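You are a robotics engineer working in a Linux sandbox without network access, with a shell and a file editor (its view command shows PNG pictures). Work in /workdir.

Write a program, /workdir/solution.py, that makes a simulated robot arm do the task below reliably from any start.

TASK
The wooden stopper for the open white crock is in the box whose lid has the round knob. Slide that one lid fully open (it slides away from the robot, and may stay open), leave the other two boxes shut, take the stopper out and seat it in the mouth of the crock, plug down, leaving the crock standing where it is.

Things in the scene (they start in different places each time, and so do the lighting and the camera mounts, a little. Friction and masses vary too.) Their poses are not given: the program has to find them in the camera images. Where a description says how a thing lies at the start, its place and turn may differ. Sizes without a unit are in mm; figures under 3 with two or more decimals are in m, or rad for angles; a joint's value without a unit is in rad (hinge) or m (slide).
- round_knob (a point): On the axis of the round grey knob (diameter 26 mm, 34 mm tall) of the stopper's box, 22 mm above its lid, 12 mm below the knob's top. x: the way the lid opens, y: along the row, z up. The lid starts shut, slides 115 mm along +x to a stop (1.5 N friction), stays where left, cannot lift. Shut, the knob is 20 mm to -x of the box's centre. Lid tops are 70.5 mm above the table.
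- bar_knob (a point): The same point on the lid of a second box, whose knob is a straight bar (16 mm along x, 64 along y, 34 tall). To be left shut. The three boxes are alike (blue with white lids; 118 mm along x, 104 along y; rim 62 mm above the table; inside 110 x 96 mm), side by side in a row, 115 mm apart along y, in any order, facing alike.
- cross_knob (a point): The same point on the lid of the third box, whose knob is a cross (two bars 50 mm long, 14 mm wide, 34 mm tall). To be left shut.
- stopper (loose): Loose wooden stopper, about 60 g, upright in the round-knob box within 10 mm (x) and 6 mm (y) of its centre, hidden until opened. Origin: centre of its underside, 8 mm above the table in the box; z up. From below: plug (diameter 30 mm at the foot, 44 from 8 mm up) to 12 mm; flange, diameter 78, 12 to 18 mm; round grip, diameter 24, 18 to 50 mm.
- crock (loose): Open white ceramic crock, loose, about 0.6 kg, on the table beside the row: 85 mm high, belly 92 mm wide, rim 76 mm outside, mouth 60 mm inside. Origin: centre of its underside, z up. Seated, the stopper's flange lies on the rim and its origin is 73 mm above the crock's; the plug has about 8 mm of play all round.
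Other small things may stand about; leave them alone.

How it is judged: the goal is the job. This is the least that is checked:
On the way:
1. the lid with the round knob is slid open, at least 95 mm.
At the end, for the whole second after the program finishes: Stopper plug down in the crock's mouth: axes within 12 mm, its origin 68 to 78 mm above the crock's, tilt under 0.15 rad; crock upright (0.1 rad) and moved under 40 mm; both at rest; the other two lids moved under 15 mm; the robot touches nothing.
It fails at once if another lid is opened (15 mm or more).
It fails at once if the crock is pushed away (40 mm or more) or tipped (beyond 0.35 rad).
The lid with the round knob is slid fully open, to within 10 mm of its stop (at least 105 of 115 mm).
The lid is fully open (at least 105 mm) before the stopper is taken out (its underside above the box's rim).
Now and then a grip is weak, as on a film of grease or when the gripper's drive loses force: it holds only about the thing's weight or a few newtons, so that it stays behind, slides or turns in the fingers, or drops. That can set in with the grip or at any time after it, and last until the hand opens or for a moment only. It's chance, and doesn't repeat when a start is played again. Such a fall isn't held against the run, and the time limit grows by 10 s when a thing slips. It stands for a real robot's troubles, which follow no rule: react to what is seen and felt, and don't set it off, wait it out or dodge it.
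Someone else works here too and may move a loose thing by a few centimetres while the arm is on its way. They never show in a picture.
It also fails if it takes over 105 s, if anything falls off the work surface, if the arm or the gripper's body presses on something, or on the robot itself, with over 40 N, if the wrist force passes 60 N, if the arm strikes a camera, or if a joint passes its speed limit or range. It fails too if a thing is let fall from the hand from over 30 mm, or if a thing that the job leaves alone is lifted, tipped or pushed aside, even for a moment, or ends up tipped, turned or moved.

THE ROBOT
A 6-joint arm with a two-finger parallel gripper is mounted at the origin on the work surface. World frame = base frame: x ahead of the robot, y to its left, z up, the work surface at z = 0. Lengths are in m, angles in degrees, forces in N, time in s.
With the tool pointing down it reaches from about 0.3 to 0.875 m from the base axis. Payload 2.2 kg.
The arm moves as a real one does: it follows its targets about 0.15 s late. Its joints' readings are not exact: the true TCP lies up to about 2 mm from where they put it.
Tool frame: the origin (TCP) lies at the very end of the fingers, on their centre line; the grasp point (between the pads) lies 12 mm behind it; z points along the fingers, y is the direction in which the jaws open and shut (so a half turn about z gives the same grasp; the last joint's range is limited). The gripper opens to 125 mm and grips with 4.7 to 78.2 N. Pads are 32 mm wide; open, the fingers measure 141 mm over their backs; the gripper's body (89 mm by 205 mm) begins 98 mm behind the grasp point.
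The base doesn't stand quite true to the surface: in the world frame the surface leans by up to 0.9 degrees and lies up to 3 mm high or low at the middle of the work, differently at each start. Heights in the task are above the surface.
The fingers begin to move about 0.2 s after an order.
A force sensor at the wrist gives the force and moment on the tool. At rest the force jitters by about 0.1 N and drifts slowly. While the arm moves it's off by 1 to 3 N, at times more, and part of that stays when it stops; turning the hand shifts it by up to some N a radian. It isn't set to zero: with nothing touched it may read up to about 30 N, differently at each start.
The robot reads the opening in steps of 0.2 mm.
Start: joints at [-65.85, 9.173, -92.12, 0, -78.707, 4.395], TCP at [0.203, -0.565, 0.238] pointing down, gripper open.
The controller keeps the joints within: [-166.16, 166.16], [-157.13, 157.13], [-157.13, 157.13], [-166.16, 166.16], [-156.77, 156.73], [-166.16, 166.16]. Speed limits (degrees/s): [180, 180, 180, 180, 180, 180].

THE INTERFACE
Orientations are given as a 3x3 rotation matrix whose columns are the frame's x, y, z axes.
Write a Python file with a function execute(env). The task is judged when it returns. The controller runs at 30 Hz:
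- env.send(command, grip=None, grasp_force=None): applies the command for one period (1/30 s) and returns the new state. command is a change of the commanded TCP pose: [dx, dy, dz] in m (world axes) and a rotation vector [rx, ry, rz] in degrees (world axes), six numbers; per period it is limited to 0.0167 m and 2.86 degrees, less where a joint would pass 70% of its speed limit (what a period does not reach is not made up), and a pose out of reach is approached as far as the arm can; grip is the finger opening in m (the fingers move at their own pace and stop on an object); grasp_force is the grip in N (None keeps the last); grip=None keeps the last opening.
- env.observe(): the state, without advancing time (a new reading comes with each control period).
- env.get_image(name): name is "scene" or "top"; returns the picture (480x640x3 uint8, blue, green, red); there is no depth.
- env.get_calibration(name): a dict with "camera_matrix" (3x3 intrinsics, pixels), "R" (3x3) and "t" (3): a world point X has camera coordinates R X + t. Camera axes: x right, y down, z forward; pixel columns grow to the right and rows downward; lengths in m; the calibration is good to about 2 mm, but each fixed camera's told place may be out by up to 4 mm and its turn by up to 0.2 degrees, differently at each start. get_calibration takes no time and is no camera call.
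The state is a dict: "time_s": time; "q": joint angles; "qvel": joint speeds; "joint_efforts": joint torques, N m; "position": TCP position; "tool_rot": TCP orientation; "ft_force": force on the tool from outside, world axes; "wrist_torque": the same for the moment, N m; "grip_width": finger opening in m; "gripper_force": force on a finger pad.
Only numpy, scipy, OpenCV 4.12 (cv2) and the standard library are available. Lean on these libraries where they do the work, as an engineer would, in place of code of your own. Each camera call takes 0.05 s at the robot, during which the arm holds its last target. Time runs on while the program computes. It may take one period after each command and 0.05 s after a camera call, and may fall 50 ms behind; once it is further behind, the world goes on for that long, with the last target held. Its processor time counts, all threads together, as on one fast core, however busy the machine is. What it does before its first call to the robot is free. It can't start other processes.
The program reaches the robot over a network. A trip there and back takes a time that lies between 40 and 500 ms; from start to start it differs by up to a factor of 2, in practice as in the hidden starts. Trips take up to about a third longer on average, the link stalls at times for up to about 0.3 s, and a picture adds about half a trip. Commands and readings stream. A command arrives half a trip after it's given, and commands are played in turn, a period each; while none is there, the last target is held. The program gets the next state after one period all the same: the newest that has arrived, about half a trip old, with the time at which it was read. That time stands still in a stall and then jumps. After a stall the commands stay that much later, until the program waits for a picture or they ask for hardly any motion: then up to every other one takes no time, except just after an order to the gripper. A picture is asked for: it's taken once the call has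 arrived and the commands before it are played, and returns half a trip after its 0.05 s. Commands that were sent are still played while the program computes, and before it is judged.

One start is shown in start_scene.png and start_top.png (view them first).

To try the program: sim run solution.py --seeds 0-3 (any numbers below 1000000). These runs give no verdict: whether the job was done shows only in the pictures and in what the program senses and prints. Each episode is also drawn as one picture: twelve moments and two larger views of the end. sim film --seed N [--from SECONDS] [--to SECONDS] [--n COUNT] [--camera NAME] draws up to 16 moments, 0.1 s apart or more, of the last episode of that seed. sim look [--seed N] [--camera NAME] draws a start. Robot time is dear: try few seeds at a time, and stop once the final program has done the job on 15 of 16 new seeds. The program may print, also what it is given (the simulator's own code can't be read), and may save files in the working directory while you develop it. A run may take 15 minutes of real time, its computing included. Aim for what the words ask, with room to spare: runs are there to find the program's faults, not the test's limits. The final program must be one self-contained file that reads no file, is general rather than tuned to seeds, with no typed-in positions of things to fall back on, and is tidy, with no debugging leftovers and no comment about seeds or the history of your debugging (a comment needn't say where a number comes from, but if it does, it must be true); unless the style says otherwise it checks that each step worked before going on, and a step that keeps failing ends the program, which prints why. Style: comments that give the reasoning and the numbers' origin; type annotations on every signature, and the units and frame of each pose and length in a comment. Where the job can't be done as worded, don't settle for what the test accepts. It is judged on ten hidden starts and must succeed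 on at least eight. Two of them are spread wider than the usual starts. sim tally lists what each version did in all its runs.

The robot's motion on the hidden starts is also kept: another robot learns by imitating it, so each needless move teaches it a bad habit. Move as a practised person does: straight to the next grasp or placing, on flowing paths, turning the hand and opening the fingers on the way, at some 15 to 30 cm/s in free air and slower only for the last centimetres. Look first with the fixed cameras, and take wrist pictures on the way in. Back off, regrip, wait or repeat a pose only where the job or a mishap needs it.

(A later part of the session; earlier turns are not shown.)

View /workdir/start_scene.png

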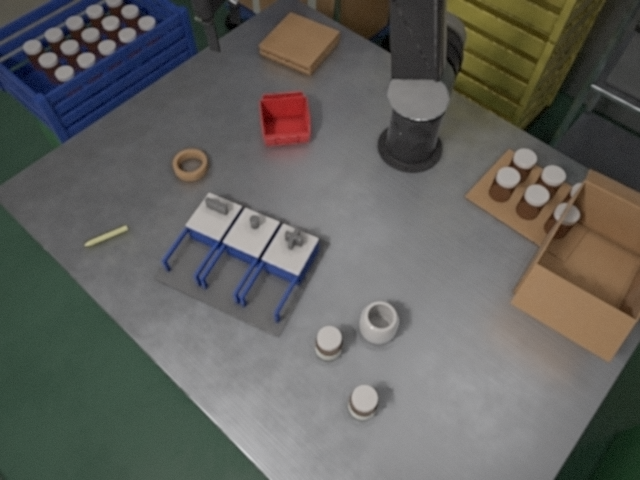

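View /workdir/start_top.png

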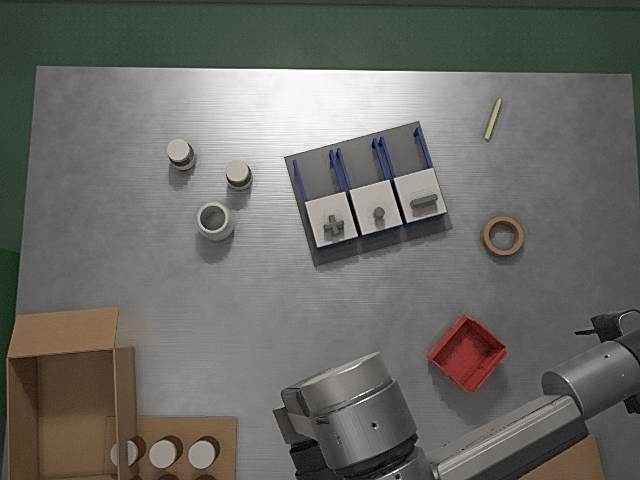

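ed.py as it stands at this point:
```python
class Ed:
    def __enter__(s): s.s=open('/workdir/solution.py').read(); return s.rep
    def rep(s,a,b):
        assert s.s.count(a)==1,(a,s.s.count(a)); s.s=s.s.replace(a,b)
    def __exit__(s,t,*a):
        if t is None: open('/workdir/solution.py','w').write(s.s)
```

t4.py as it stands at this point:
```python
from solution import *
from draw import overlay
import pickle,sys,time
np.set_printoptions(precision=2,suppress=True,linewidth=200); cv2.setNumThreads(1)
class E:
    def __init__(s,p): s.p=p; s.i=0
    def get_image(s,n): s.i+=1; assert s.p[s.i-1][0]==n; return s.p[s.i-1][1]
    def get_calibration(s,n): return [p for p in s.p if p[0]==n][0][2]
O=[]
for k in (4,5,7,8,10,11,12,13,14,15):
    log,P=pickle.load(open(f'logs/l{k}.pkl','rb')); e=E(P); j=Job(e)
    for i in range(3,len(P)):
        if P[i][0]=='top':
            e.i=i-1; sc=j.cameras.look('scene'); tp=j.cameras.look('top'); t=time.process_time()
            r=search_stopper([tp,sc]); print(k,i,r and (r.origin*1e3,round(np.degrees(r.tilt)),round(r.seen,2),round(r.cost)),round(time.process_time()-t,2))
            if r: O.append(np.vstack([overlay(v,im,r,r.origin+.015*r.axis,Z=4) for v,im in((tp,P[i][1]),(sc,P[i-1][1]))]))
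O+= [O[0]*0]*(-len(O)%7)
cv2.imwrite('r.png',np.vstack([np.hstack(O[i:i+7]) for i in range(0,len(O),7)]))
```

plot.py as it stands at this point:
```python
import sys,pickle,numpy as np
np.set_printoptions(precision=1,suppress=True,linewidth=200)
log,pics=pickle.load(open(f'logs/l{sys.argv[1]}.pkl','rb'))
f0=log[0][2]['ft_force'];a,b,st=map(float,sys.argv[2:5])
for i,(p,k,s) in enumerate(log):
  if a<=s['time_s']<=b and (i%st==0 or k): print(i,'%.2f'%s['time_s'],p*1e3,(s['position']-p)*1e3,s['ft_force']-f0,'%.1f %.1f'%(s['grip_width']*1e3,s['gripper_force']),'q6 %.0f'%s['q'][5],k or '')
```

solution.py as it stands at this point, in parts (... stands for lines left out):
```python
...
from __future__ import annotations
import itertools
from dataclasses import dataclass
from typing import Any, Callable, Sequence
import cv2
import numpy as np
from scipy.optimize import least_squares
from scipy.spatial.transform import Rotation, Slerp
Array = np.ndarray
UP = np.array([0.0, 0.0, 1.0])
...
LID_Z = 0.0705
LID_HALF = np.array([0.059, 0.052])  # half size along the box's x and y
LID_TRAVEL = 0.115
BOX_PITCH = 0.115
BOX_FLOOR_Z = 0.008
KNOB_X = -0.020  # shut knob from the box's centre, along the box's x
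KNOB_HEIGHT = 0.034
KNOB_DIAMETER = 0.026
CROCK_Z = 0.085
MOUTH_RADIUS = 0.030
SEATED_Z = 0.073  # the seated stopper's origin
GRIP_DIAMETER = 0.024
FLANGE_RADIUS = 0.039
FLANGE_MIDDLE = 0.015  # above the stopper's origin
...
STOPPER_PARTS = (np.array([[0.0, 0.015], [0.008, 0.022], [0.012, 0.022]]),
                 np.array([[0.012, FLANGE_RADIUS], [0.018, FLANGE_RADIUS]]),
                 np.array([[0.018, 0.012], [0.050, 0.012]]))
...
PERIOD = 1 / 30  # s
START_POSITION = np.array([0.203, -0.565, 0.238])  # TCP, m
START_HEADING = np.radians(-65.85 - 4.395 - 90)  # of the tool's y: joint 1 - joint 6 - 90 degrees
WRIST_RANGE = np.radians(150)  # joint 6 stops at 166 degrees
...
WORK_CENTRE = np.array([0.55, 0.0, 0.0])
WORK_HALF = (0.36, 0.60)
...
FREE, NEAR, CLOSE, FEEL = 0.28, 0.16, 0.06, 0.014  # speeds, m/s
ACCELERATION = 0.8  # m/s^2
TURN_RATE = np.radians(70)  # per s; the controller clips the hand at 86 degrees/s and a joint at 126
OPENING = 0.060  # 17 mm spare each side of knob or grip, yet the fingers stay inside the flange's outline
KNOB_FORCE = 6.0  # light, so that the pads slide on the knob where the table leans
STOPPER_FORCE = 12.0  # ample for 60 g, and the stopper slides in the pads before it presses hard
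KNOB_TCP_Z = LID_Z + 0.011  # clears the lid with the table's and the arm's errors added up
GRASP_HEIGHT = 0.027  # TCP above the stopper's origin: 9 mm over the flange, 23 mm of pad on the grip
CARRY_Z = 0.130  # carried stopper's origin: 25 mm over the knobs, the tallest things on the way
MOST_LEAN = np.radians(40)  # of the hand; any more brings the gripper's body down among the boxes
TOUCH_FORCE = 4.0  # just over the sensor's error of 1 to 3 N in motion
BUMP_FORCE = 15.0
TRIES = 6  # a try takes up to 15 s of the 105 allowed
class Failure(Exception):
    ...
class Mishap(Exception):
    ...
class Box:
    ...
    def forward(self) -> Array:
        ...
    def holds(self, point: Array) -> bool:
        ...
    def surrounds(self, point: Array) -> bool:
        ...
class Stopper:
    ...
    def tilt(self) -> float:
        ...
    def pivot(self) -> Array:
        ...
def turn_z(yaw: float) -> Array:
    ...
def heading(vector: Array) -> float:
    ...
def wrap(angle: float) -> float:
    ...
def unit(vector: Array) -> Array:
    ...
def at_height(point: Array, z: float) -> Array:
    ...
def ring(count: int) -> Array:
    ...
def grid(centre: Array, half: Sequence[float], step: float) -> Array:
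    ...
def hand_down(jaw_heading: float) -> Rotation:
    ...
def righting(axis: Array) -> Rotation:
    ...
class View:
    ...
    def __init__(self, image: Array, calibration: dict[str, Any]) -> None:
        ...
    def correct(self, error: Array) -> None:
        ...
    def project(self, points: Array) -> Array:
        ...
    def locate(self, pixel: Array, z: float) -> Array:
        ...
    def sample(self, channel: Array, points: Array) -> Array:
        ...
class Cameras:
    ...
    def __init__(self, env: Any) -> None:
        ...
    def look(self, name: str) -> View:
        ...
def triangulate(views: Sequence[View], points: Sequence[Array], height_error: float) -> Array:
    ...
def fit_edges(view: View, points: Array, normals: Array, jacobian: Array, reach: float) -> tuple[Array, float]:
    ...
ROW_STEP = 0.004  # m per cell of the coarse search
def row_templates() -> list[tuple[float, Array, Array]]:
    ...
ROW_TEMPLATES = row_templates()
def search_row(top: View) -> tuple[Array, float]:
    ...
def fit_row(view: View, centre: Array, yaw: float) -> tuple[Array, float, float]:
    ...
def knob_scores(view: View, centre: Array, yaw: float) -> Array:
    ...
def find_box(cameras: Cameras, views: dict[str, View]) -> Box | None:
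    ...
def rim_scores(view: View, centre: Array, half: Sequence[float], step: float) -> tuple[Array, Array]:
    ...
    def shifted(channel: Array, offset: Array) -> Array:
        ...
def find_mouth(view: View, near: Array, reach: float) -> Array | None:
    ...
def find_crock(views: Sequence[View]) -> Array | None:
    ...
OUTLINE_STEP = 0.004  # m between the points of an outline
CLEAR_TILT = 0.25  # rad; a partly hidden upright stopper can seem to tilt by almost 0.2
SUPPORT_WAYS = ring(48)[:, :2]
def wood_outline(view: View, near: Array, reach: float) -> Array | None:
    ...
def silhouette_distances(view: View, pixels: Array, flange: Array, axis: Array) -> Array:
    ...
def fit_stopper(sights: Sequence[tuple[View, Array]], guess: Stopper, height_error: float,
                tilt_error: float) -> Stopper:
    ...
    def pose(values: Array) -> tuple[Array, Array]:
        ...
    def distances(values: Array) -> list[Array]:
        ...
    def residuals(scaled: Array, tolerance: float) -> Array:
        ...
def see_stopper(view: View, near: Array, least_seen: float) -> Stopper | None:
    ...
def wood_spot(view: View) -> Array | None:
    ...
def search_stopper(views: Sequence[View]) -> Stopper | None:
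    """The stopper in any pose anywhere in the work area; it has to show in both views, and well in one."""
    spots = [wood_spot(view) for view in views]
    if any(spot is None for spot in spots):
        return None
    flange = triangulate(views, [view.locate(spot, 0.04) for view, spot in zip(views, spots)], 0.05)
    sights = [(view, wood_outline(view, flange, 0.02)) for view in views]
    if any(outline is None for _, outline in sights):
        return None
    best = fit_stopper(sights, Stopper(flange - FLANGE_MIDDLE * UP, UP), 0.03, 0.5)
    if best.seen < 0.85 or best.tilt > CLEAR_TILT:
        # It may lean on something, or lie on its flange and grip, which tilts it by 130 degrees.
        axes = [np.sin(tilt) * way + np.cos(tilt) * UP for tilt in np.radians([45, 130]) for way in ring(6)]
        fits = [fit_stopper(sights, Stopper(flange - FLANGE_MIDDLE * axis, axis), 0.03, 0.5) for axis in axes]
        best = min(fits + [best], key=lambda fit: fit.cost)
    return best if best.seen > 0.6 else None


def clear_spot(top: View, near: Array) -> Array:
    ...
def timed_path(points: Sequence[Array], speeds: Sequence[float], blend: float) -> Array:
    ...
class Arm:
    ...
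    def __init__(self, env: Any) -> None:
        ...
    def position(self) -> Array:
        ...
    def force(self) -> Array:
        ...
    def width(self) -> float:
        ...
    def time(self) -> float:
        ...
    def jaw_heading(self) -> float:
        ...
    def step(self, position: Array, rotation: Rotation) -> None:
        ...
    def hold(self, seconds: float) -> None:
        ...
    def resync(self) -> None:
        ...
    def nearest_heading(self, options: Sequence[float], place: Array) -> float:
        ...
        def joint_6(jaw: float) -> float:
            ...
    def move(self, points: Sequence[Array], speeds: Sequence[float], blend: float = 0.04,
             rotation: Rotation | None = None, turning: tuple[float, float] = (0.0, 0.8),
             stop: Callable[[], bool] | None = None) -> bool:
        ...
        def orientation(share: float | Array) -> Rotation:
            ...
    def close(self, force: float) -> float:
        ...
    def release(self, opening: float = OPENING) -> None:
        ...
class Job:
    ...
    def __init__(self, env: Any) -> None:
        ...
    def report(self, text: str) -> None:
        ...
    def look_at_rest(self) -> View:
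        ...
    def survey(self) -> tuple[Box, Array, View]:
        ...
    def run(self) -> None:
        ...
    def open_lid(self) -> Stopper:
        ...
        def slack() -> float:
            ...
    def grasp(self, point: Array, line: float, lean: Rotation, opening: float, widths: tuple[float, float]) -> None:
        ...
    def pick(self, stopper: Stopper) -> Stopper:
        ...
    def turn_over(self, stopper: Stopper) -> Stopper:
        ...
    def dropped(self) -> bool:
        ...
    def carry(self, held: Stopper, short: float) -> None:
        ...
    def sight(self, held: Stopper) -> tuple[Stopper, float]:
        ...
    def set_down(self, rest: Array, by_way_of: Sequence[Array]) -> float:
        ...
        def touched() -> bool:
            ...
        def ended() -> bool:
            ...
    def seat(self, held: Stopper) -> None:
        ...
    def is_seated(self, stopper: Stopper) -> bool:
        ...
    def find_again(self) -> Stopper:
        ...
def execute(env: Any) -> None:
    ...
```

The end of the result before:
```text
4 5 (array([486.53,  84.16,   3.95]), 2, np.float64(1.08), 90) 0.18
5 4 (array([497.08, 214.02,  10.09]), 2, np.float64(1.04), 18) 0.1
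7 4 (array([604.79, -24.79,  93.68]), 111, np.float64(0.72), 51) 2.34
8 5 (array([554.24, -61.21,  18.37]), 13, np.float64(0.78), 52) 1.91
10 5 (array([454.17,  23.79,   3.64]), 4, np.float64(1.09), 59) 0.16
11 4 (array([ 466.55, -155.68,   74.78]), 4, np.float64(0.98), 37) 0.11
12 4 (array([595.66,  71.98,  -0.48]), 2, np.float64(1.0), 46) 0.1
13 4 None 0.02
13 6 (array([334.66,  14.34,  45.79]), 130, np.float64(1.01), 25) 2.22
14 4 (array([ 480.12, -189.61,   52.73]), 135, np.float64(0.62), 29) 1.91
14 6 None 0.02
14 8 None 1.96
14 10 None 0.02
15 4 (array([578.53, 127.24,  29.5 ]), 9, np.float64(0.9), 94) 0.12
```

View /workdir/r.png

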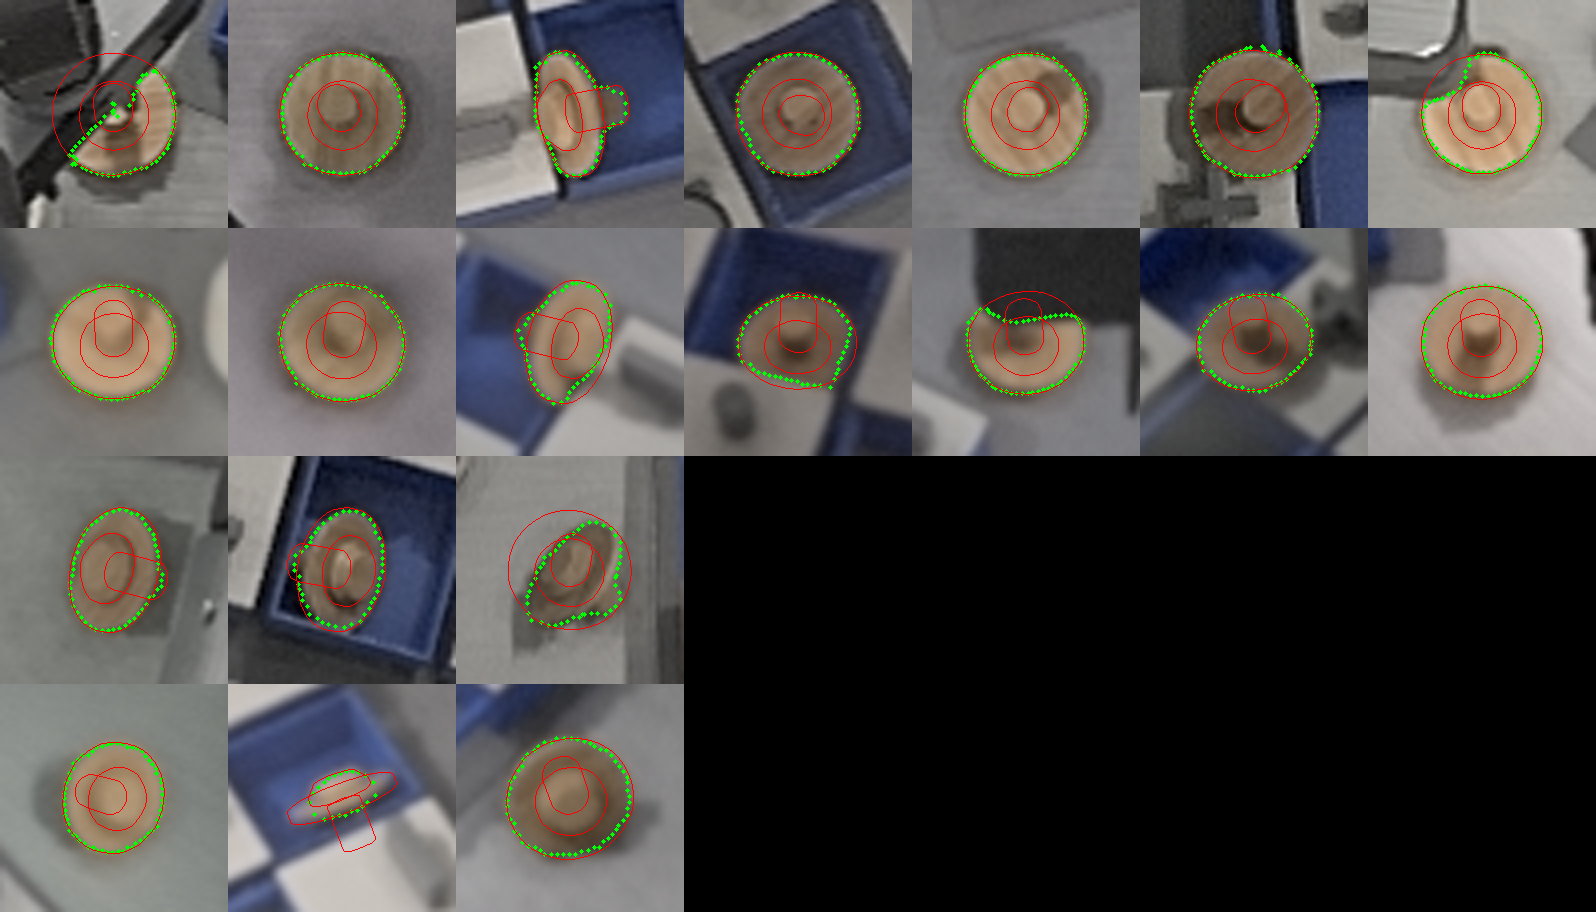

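```bash
cd /workdir; python3 - <<'E'
from ed import Ed
with Ed() as rep:
    rep('''    if best.seen < 0.85 or best.tilt > CLEAR_TILT:
''','''    if best.cost > 40 or best.tilt > CLEAR_TILT:  # the right pose costs about 20 when nothing hides it
''')
    rep("best.seen > 0.6 else","best.seen > 0.5 else")
E
python3 t4.py; cat solution.py drophook.py wrap_body.py > devdrop.py; sim run devdrop.py --seeds 13-15
```

```text
4 5 (array([486.53,  84.16,   3.95]), 2, np.float64(1.08), 90) 1.93
5 4 (array([497.08, 214.02,  10.09]), 2, np.float64(1.04), 18) 0.1
7 4 (array([604.79, -24.79,  93.68]), 111, np.float64(0.72), 51) 2.46
8 5 (array([554.24, -61.21,  18.37]), 13, np.float64(0.78), 52) 2.03
10 5 (array([454.17,  23.79,   3.64]), 4, np.float64(1.09), 59) 2.03
11 4 (array([ 466.55, -155.68,   74.78]), 4, np.float64(0.98), 37) 0.11
12 4 (array([595.66,  71.98,  -0.48]), 2, np.float64(1.0), 46) 1.61
13 4 None 0.02
13 6 (array([334.66,  14.34,  45.79]), 130, np.float64(1.01), 25) 1.9
14 4 (array([ 480.12, -189.61,   52.73]), 135, np.float64(0.62), 29) 2.01
14 6 None 0.02
14 8 (array([ 480.15, -189.87,   51.85]), 134, np.float64(0.59), 30) 2.01
14 10 None 0.02
15 4 (array([584.68, 132.2 ,  47.43]), 131, np.float64(0.91), 30) 1.89
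seed 13: ran (39.62 s, 0.68 s of it while the program computed)
  peaks (forces smoothed over 0.04 s; joint_speed as a share of its limit): {'wrist_N': 22.04, 'joint_speed': 0.55}
  printed:
    FAKE shift dir 23
      6.4 s  the lid is at its stop, slid 115 mm
          seen 0.41      see [3.3, -5.0, -0.0]
      9.0 s  the stopper is gripped
    INJECT 0.22
     11.9 s  the stopper slipped out of the fingers
          see None
          search Stopper(origin=array([0.33357223, 0.01436616, 0.04492409]), axis=array([-0.16889417, -0.73598967, -0.65558674]), seen=np.float64(0.799855611436192), cost=np.float64(76.17839874519257))
          seen 0.98      see [-6.0, 4.8, 0.0]
     27.7 s  the stopper has been turned over
     29.8 s  the stopper is gripped
          seen 0.78      see [-4.6, 0.4, 0.0]
     36.6 s  the mouth was 39 mm from where it was last seen; touched -1 mm from the seat's height
          seen 0.87      see [4.1, -0.3, -0.0]
     38.2 s  the stopper is seated
    log 17
seed 14: ran (41.23 s, 0.71 s of it while the program computed)
  peaks (forces smoothed over 0.04 s; joint_speed as a share of its limit): {'wrist_N': 22.01, 'joint_speed': 0.52}
  printed:
    FAKE shift dir 305
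      6.3 s  the lid is at its stop, slid 115 mm
          seen 0.49      see [5.4, -9.0, -0.0]
      8.7 s  the stopper is gripped
    INJECT 0.175
     11.0 s  the stopper slipped out of the fingers
          see None
          search Stopper(origin=array([ 0.35200774, -0.08130429,  0.03187247]), axis=array([ 0.64182535, -0.39633641, -0.6564889 ]), seen=np.float64(0.799855611436192), cost=np.float64(40.50410863212057))
          seen 1.01      see [15.3, 30.3, -0.0]
     26.9 s  the stopper has been turned over
     30.3 s  the fingers closed to 0 mm, so they missed the stopper
          see None
          search Stopper(origin=array([0.40053053, 0.18117397, 0.00075288]), axis=array([-0.04167286, -0.02278373,  0.9988715 ]), seen=np.float64(1.0283857861322467), cost=np.float64(14.829274021877408))
     34.1 s  the stopper is gripped
          seen 0.72      see [-0.1, -2.1, 0.0]
     38.4 s  the mouth was 41 mm from where it was last seen; touched +2 mm from the seat's height
          seen 0.95      see [-1.3, 3.5, 0.0]
     39.8 s  the stopper is seated
    log 18
seed 15: stopped at 15.82 s: the force at the wrist passed 60 N (15.82 s, 0.8 s of it while the program computed)
  peaks (forces smoothed over 0.04 s; joint_speed as a share of its limit): {'wrist_N': 61.81, 'joint_speed': 0.39}
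  printed:
    FAKE shift dir 176
      6.6 s  the lid is at its stop, slid 115 mm
          seen 0.60      see [-2.0, 3.2, -0.0]
      9.4 s  the stopper is gripped
    INJECT 0.175
     11.7 s  the stopper slipped out of the fingers
          see None
          search Stopper(origin=array([ 0.61956672, -0.02803781,  0.05145949]), axis=array([-0.54150598,  0.51139605, -0.66726708]), seen=np.float64(0.522354685019554), cost=np.float64(84.10386905453105))
    log 16
seed 13 drawn, picture: /workdir/pics/film_36_13.png
seed 14 drawn, picture: /workdir/pics/film_36_14.png
seed 15 drawn, picture: /workdir/pics/film_36_15.png
3 run
```

View /workdir/pics/film_36_15.png

```bash
cd /workdir; python3 plot.py 16 14.3 16 2; sim film --seed 14 --from 23.5 --to 31 --n 16
```

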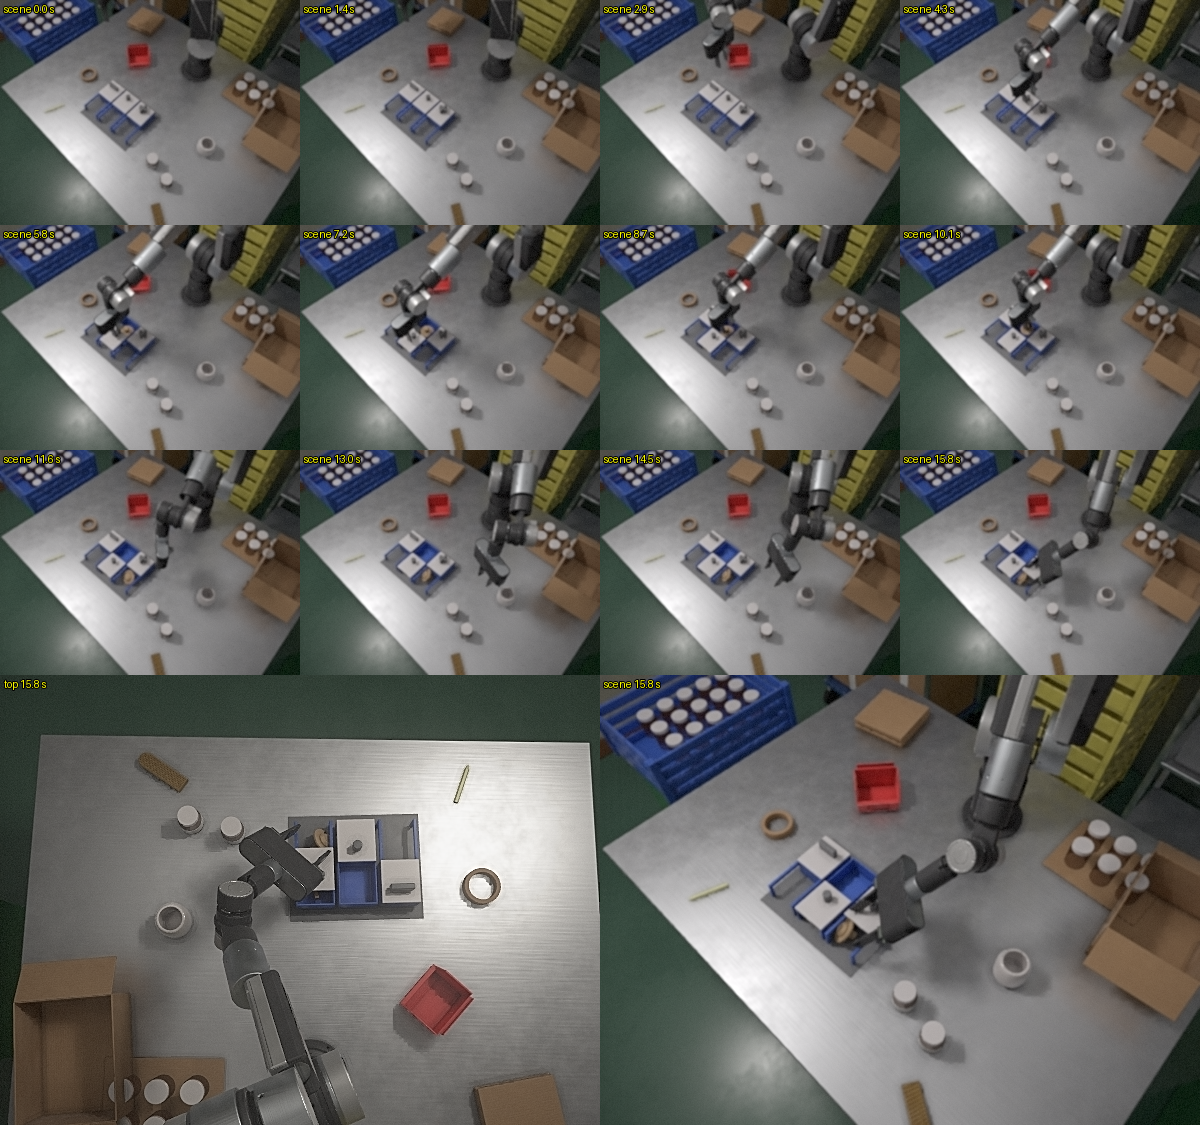

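```text
334 14.33 [521.8 122.  137. ] [-45.5 111.   17.5] [0.3 0.2 0.7] 94.0 0.0 q6 54 
336 14.42 [528.9 105.2 134.4] [-45.9 112.4  17.9] [-1.8  0.5  0.8] 98.9 0.0 q6 57 
338 14.46 [535.9  88.3 131.9] [-49.  119.7  19.1] [-3.1  0.7  1. ] 99.5 0.0 q6 58 
340 14.53 [543.   71.4 129.3] [-49.4 120.4  19.3] [-2.7  0.1  1.2] 99.9 0.0 q6 61 
342 14.62 [549.9  55.  126.8] [-48.6 115.1  18.2] [-2.6 -1.9 -0.7] 100.1 0.0 q6 65 
344 14.68 [555.6  41.5 124.7] [-48.2 115.8  18.6] [-1.   0.8  0.8] 100.1 0.0 q6 69 
346 14.73 [561.1  30.9 120.7] [-48.  115.5  21.7] [-0.5 -1.9  0.5] 100.1 0.0 q6 72 
348 14.80 [566.1  23.4 115. ] [-46.2 107.1  25.2] [-1.3  0.2  0.7] 100.1 0.0 q6 76 
350 14.87 [571.1  17.8 107.6] [-44.6  96.1  29.8] [-0.4 -0.8  0.8] 100.1 0.0 q6 81 
352 14.93 [576.   13.1  99.6] [-42.6  84.2  35.3] [-0.1 -1.2 -0.4] 100.1 0.0 q6 85 
354 15.00 [580.9   8.4  91.5] [-40.4  72.2  41.2] [ 0.3  0.6 -0.2] 100.1 0.0 q6 90 
356 15.06 [585.9   3.8  83.4] [-39.1  63.   47.6] [ 1.1 -1.   0.3] 100.1 0.0 q6 94 
358 15.11 [590.8  -0.9  75.3] [-39.4  56.7  53.9] [ 1.  -0.8  0.2] 100.1 0.0 q6 97 
360 15.18 [595.7  -5.5  67.2] [-38.4  48.9  59. ] [-0.1  0.4 -0.4] 100.1 0.0 q6 101 
362 15.25 [600.7 -10.2  59.1] [-37.   43.1  62.1] [-0.8 -0.3  0.2] 100.1 0.0 q6 105 
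364 15.30 [604.6 -13.9  52.6] [-37.   41.4  64. ] [-0.2 -1.3 -0.7] 100.1 0.0 q6 107 
366 15.36 [607.  -16.2  48.7] [-35.   38.7  61.5] [-0.9 -0.1 -0.7] 100.1 0.0 q6 109 
368 15.45 [608.9 -17.9  45.7] [-29.8  33.6  53.9] [-0.5  0.   1.1] 100.1 0.0 q6 111 
370 15.52 [610.7 -19.7  42.7] [-27.1  30.3  48.5] [-0.9  0.8 -0.2] 100.1 0.0 q6 113 
372 15.56 [612.6 -21.4  39.6] [-26.5  28.6  46. ] [-1.9 -0.7 -0.4] 100.1 0.0 q6 113 
picture: /workdir/pics/part_1_14.png
```

View /workdir/pics/part_1_14.png

```bash
cd /workdir; python3 plot.py 18 21 30.5 9; grep -n "def turn_over" -A48 solution.py
```

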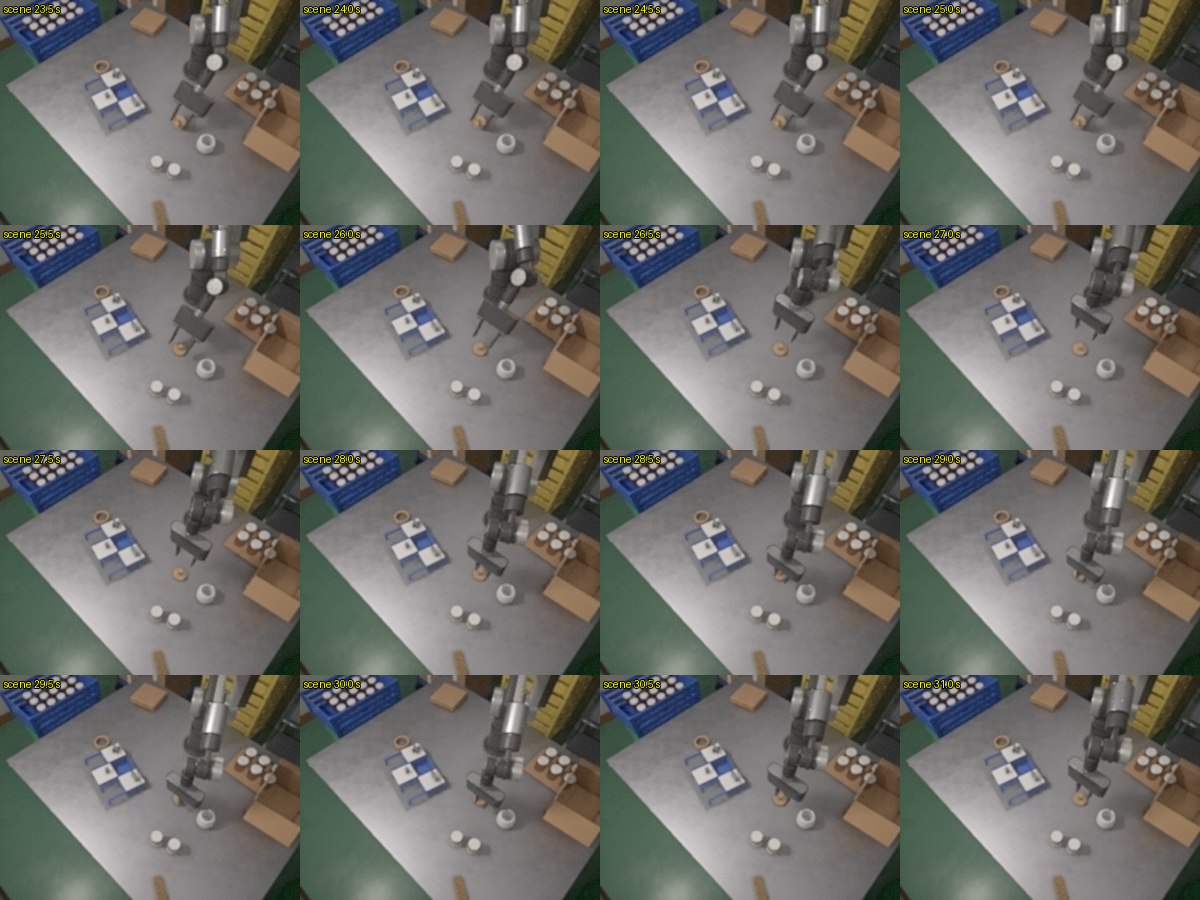

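```text
540 21.01 [392.7 150.4  25.1] [40.4 31.6 32.4] [ 0.9  0.5 -0.4] 76.4 12.0 q6 88 
549 21.37 [392.7 150.4  25.1] [40.4 31.4 29.8] [ 0.9  0.2 -0. ] 76.4 12.0 q6 88 
558 21.64 [392.7 150.4  25.1] [40.4 31.4 29.9] [1.  0.1 0.1] 76.4 12.0 q6 88 
567 21.95 [392.7 150.4  25.1] [40.3 31.4 29.7] [1.  0.2 0.1] 76.4 12.0 q6 88 
576 22.22 [392.7 150.4  25.1] [40.3 31.4 29.7] [ 0.9  0.2 -0.1] 76.4 12.0 q6 88 
585 22.55 [392.7 150.4  25.1] [40.3 31.4 29.7] [ 1.1  0.1 -0.1] 76.4 12.0 q6 88 
594 22.86 [392.7 150.4  25.1] [40.4 31.4 29.8] [ 1.   0.4 -0. ] 76.4 12.0 q6 88 
603 23.12 [392.7 150.4  25.1] [40.3 31.4 29.7] [1.  0.3 0. ] 76.4 12.0 q6 88 
612 23.45 [392.7 150.4  25.1] [40.3 31.3 29.7] [ 1.1  0.3 -0. ] 76.4 12.0 q6 88 
621 23.76 [392.7 150.4  25.1] [40.4 31.4 29.8] [ 1.   0.2 -0. ] 76.4 12.0 q6 88 
630 24.04 [392.7 150.4  25.1] [40.3 31.4 29.7] [ 1.   0.3 -0.1] 76.4 12.0 q6 88 
639 24.36 [392.7 150.4  25.1] [40.4 31.4 29.8] [ 0.9  0.2 -0.1] 76.4 12.0 q6 88 
647 24.62 [392.7 150.4  25.1] [40.3 31.4 29.7] [ 1.   0.2 -0.1] 76.4 12.0 q6 88 {'grip': 0.1}
648 24.62 [392.7 150.4  25.1] [40.3 31.4 29.7] [ 1.   0.2 -0.1] 76.4 12.0 q6 88 
657 24.96 [392.7 150.4  25.1] [40.3 31.4 29.7] [ 0.9  0.2 -0.1] 76.4 12.0 q6 88 
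666 25.26 [379.4 149.7  41. ] [53.7 32.1 13.9] [1.1 0.2 0.2] 98.9 0.0 q6 88 
675 25.56 [356.  148.4  74.8] [ 72.9  32.4 -13.7] [ 0.2 -1.2 -0.9] 100.1 0.0 q6 87 
684 25.86 [347.8 147.9 115.1] [ 65.   34.5 -30.8] [0.3 0.9 1.2] 100.1 0.0 q6 81 
693 26.16 [347.8 147.9 152.7] [ 47.4  33.1 -31.8] [-0.4  1.1  1.4] 100.1 0.0 q6 59 
702 26.43 [347.8 147.9 157. ] [44.3 32.8  0.5] [1.4 1.1 0.1] 100.1 0.0 q6 38 
703 26.99 [348.1 148.2 156.8] [43.4 35.3 31. ] [ 0.3  0.2 -0. ] 100.1 0.0 q6 28 {'grip': 0.06}
711 27.26 [373.5 163.8 140.1] [18.7 19.8 48.5] [ 0.4 -0.1 -0. ] 100.1 0.0 q6 28 
720 27.52 [400.3 180.3 103. ] [-1.1  7.4 81.6] [-0.8 -0.6  0.9] 86.9 0.0 q6 28 
729 27.85 [400.3 180.3  56.8] [36.5 29.9 99.3] [0.7 0.7 0.7] 60.1 0.0 q6 28 
738 28.13 [400.3 180.3  36.5] [45.7 35.5 79.6] [ 1.1 -0.   0. ] 60.1 0.0 q6 28 
745 28.35 [400.3 180.3  27. ] [44.5 34.9 58.7] [-0.3  0.6 -0.1] 60.1 0.0 q6 28 {'grip': 0.0, 'grasp_force': 12.0}
747 28.42 [400.3 180.3  27. ] [44.6 34.9 53.4] [-0.6 -0.2 -1.1] 60.1 0.0 q6 28 
756 28.76 [400.3 180.3  27. ] [44.6 35.2 33.8] [ 0.4  0.5 -0.8] 60.1 0.0 q6 28 
765 28.83 [400.3 180.3  27. ] [44.4 35.2 32.2] [ 0.4  0.  -0.3] 60.1 0.0 q6 28 
774 29.34 [400.3 180.3  27. ] [44.7 35.5 31.7] [ 0.6  0.2 -0.2] 0.4 0.0 q6 28 {'grip': 0.06}
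783 29.60 [400.3 180.3  34.1] [44.7 35.5 24.6] [0.5 0.  0.2] 0.4 0.0 q6 28 
792 29.93 [400.3 180.3  80.1] [ 44.7  35.5 -21.5] [0.4 0.  0. ] 26.0 0.0 q6 28 
801 30.26 [400.3 180.3 120.7] [ 44.8  35.6 -30.6] [ 0.1 -0.1 -0.5] 59.9 0.0 q6 28 
804 30.36 [400.3 180.3 122.9] [ 45.2  35.9 -16.6] [0.3 0.5 0.5] 60.1 0.0 q6 28 {'grip': 0.06}
810 30.50 [400.3 180.3 142.3] [ 45.   35.9 -13.5] [ 0.3 -0.8  0.1] 60.1 0.0 q6 28 
834:    def turn_over(self, stopper: Stopper) -> Stopper:
835-        """Right a stopper whose grip points sideways or down, and return its new pose.
836-
837-        It is taken by its flange, turned, and set on the flange's edge on a clear bit of table. Its
838-        weight lies near the flange's middle, so from well short of 90 degrees it rocks onto its plug.
839-        """
840-        arm, tilt = self.arm, stopper.tilt
841-        flange = stopper.origin + FLANGE_MIDDLE * stopper.axis
842-        if self.box.surrounds(flange):
843-            # No room to span the flange: pinch its highest 13 mm, which stands it on edge.
844-            top = flange + FLANGE_RADIUS * np.cross(stopper.axis, stopper.pivot)
845-            opening, turn = 0.045, np.radians(30)  # the gripper's long side leans here, so less far
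846-            point = (flange + 2 * top) / 3
847-            self.grasp(at_height(point, top[2] - 0.013), heading(stopper.axis), Rotation.identity(),
848-                       opening, (0.004, 0.024))
849-            flange, tilt = arm.target - (FLANGE_RADIUS - 0.013) * UP, np.pi / 2
850-        else:
851-            opening, turn = 2 * FLANGE_RADIUS + 0.022, min(tilt - np.radians(45), 2 * MOST_LEAN)
852-            lean = Rotation.from_rotvec(stopper.pivot * max(0.0, turn - MOST_LEAN))
853-            self.grasp(flange - 0.012 * lean.apply(UP), heading(stopper.pivot), lean, opening, (0.070, 0.086))
854-        spot = clear_spot(self.first_top, flange)
855-        swing = Rotation.from_rotvec((heading(spot) - heading(flange)) * UP)  # with the base, sparing joint 6
856-        righted = swing * Rotation.from_rotvec(-stopper.pivot * turn)
857-        rest_z = FLANGE_RADIUS * np.sin(tilt - turn) + 0.002  # of the flange's middle
858-        rest = at_height(spot, rest_z) + righted.apply(arm.target - flange)
859-        high = CARRY_Z + FLANGE_RADIUS + arm.target[2] - flange[2]
860-        if not arm.move([at_height(arm.target, high), at_height(rest, high), rest + 0.04 * UP], [NEAR, FREE, NEAR],
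861-                        0.04, righted * arm.rotation, (0.2, 0.8), self.dropped):
862-            raise Mishap("the stopper slipped out of the fingers")
863-        arm.hold(0.5)  # turning the hand shifts the force reading, which has to be taken anew
864-        self.set_down(rest, [])
865-        arm.release(opening)
866-        arm.hold(0.2)  # for it to rock over
867-        clear = arm.target - 0.07 * arm.rotation.as_matrix()[:, 2]
868-        arm.move([clear, at_height(clear, CARRY_Z + GRASP_HEIGHT)], [NEAR, NEAR],
869-                 rotation=hand_down(arm.jaw_heading), turning=(0.3, 1.0))
870-        upright = see_stopper(self.look_at_rest(), at_height(spot, 0.0), 0.75)
871-        self.report("the stopper has been turned over")
872-        return self.find_again() if upright is None else upright
873-
874-    def dropped(self) -> bool:
875-        """Whether the fingers have closed on nothing."""
876-        return self.arm.width < 0.003
877-
878-    def carry(self, held: Stopper, short: float) -> None:
879-        """Lift the stopper (`held`: tool frame, m) and bring it upright to `short` (m) before the crock.
880-
881-        Stopping short, with the gripper's long body across the scene camera's line of sight, leaves
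882-        both the stopper and the crock's mouth in view.
```

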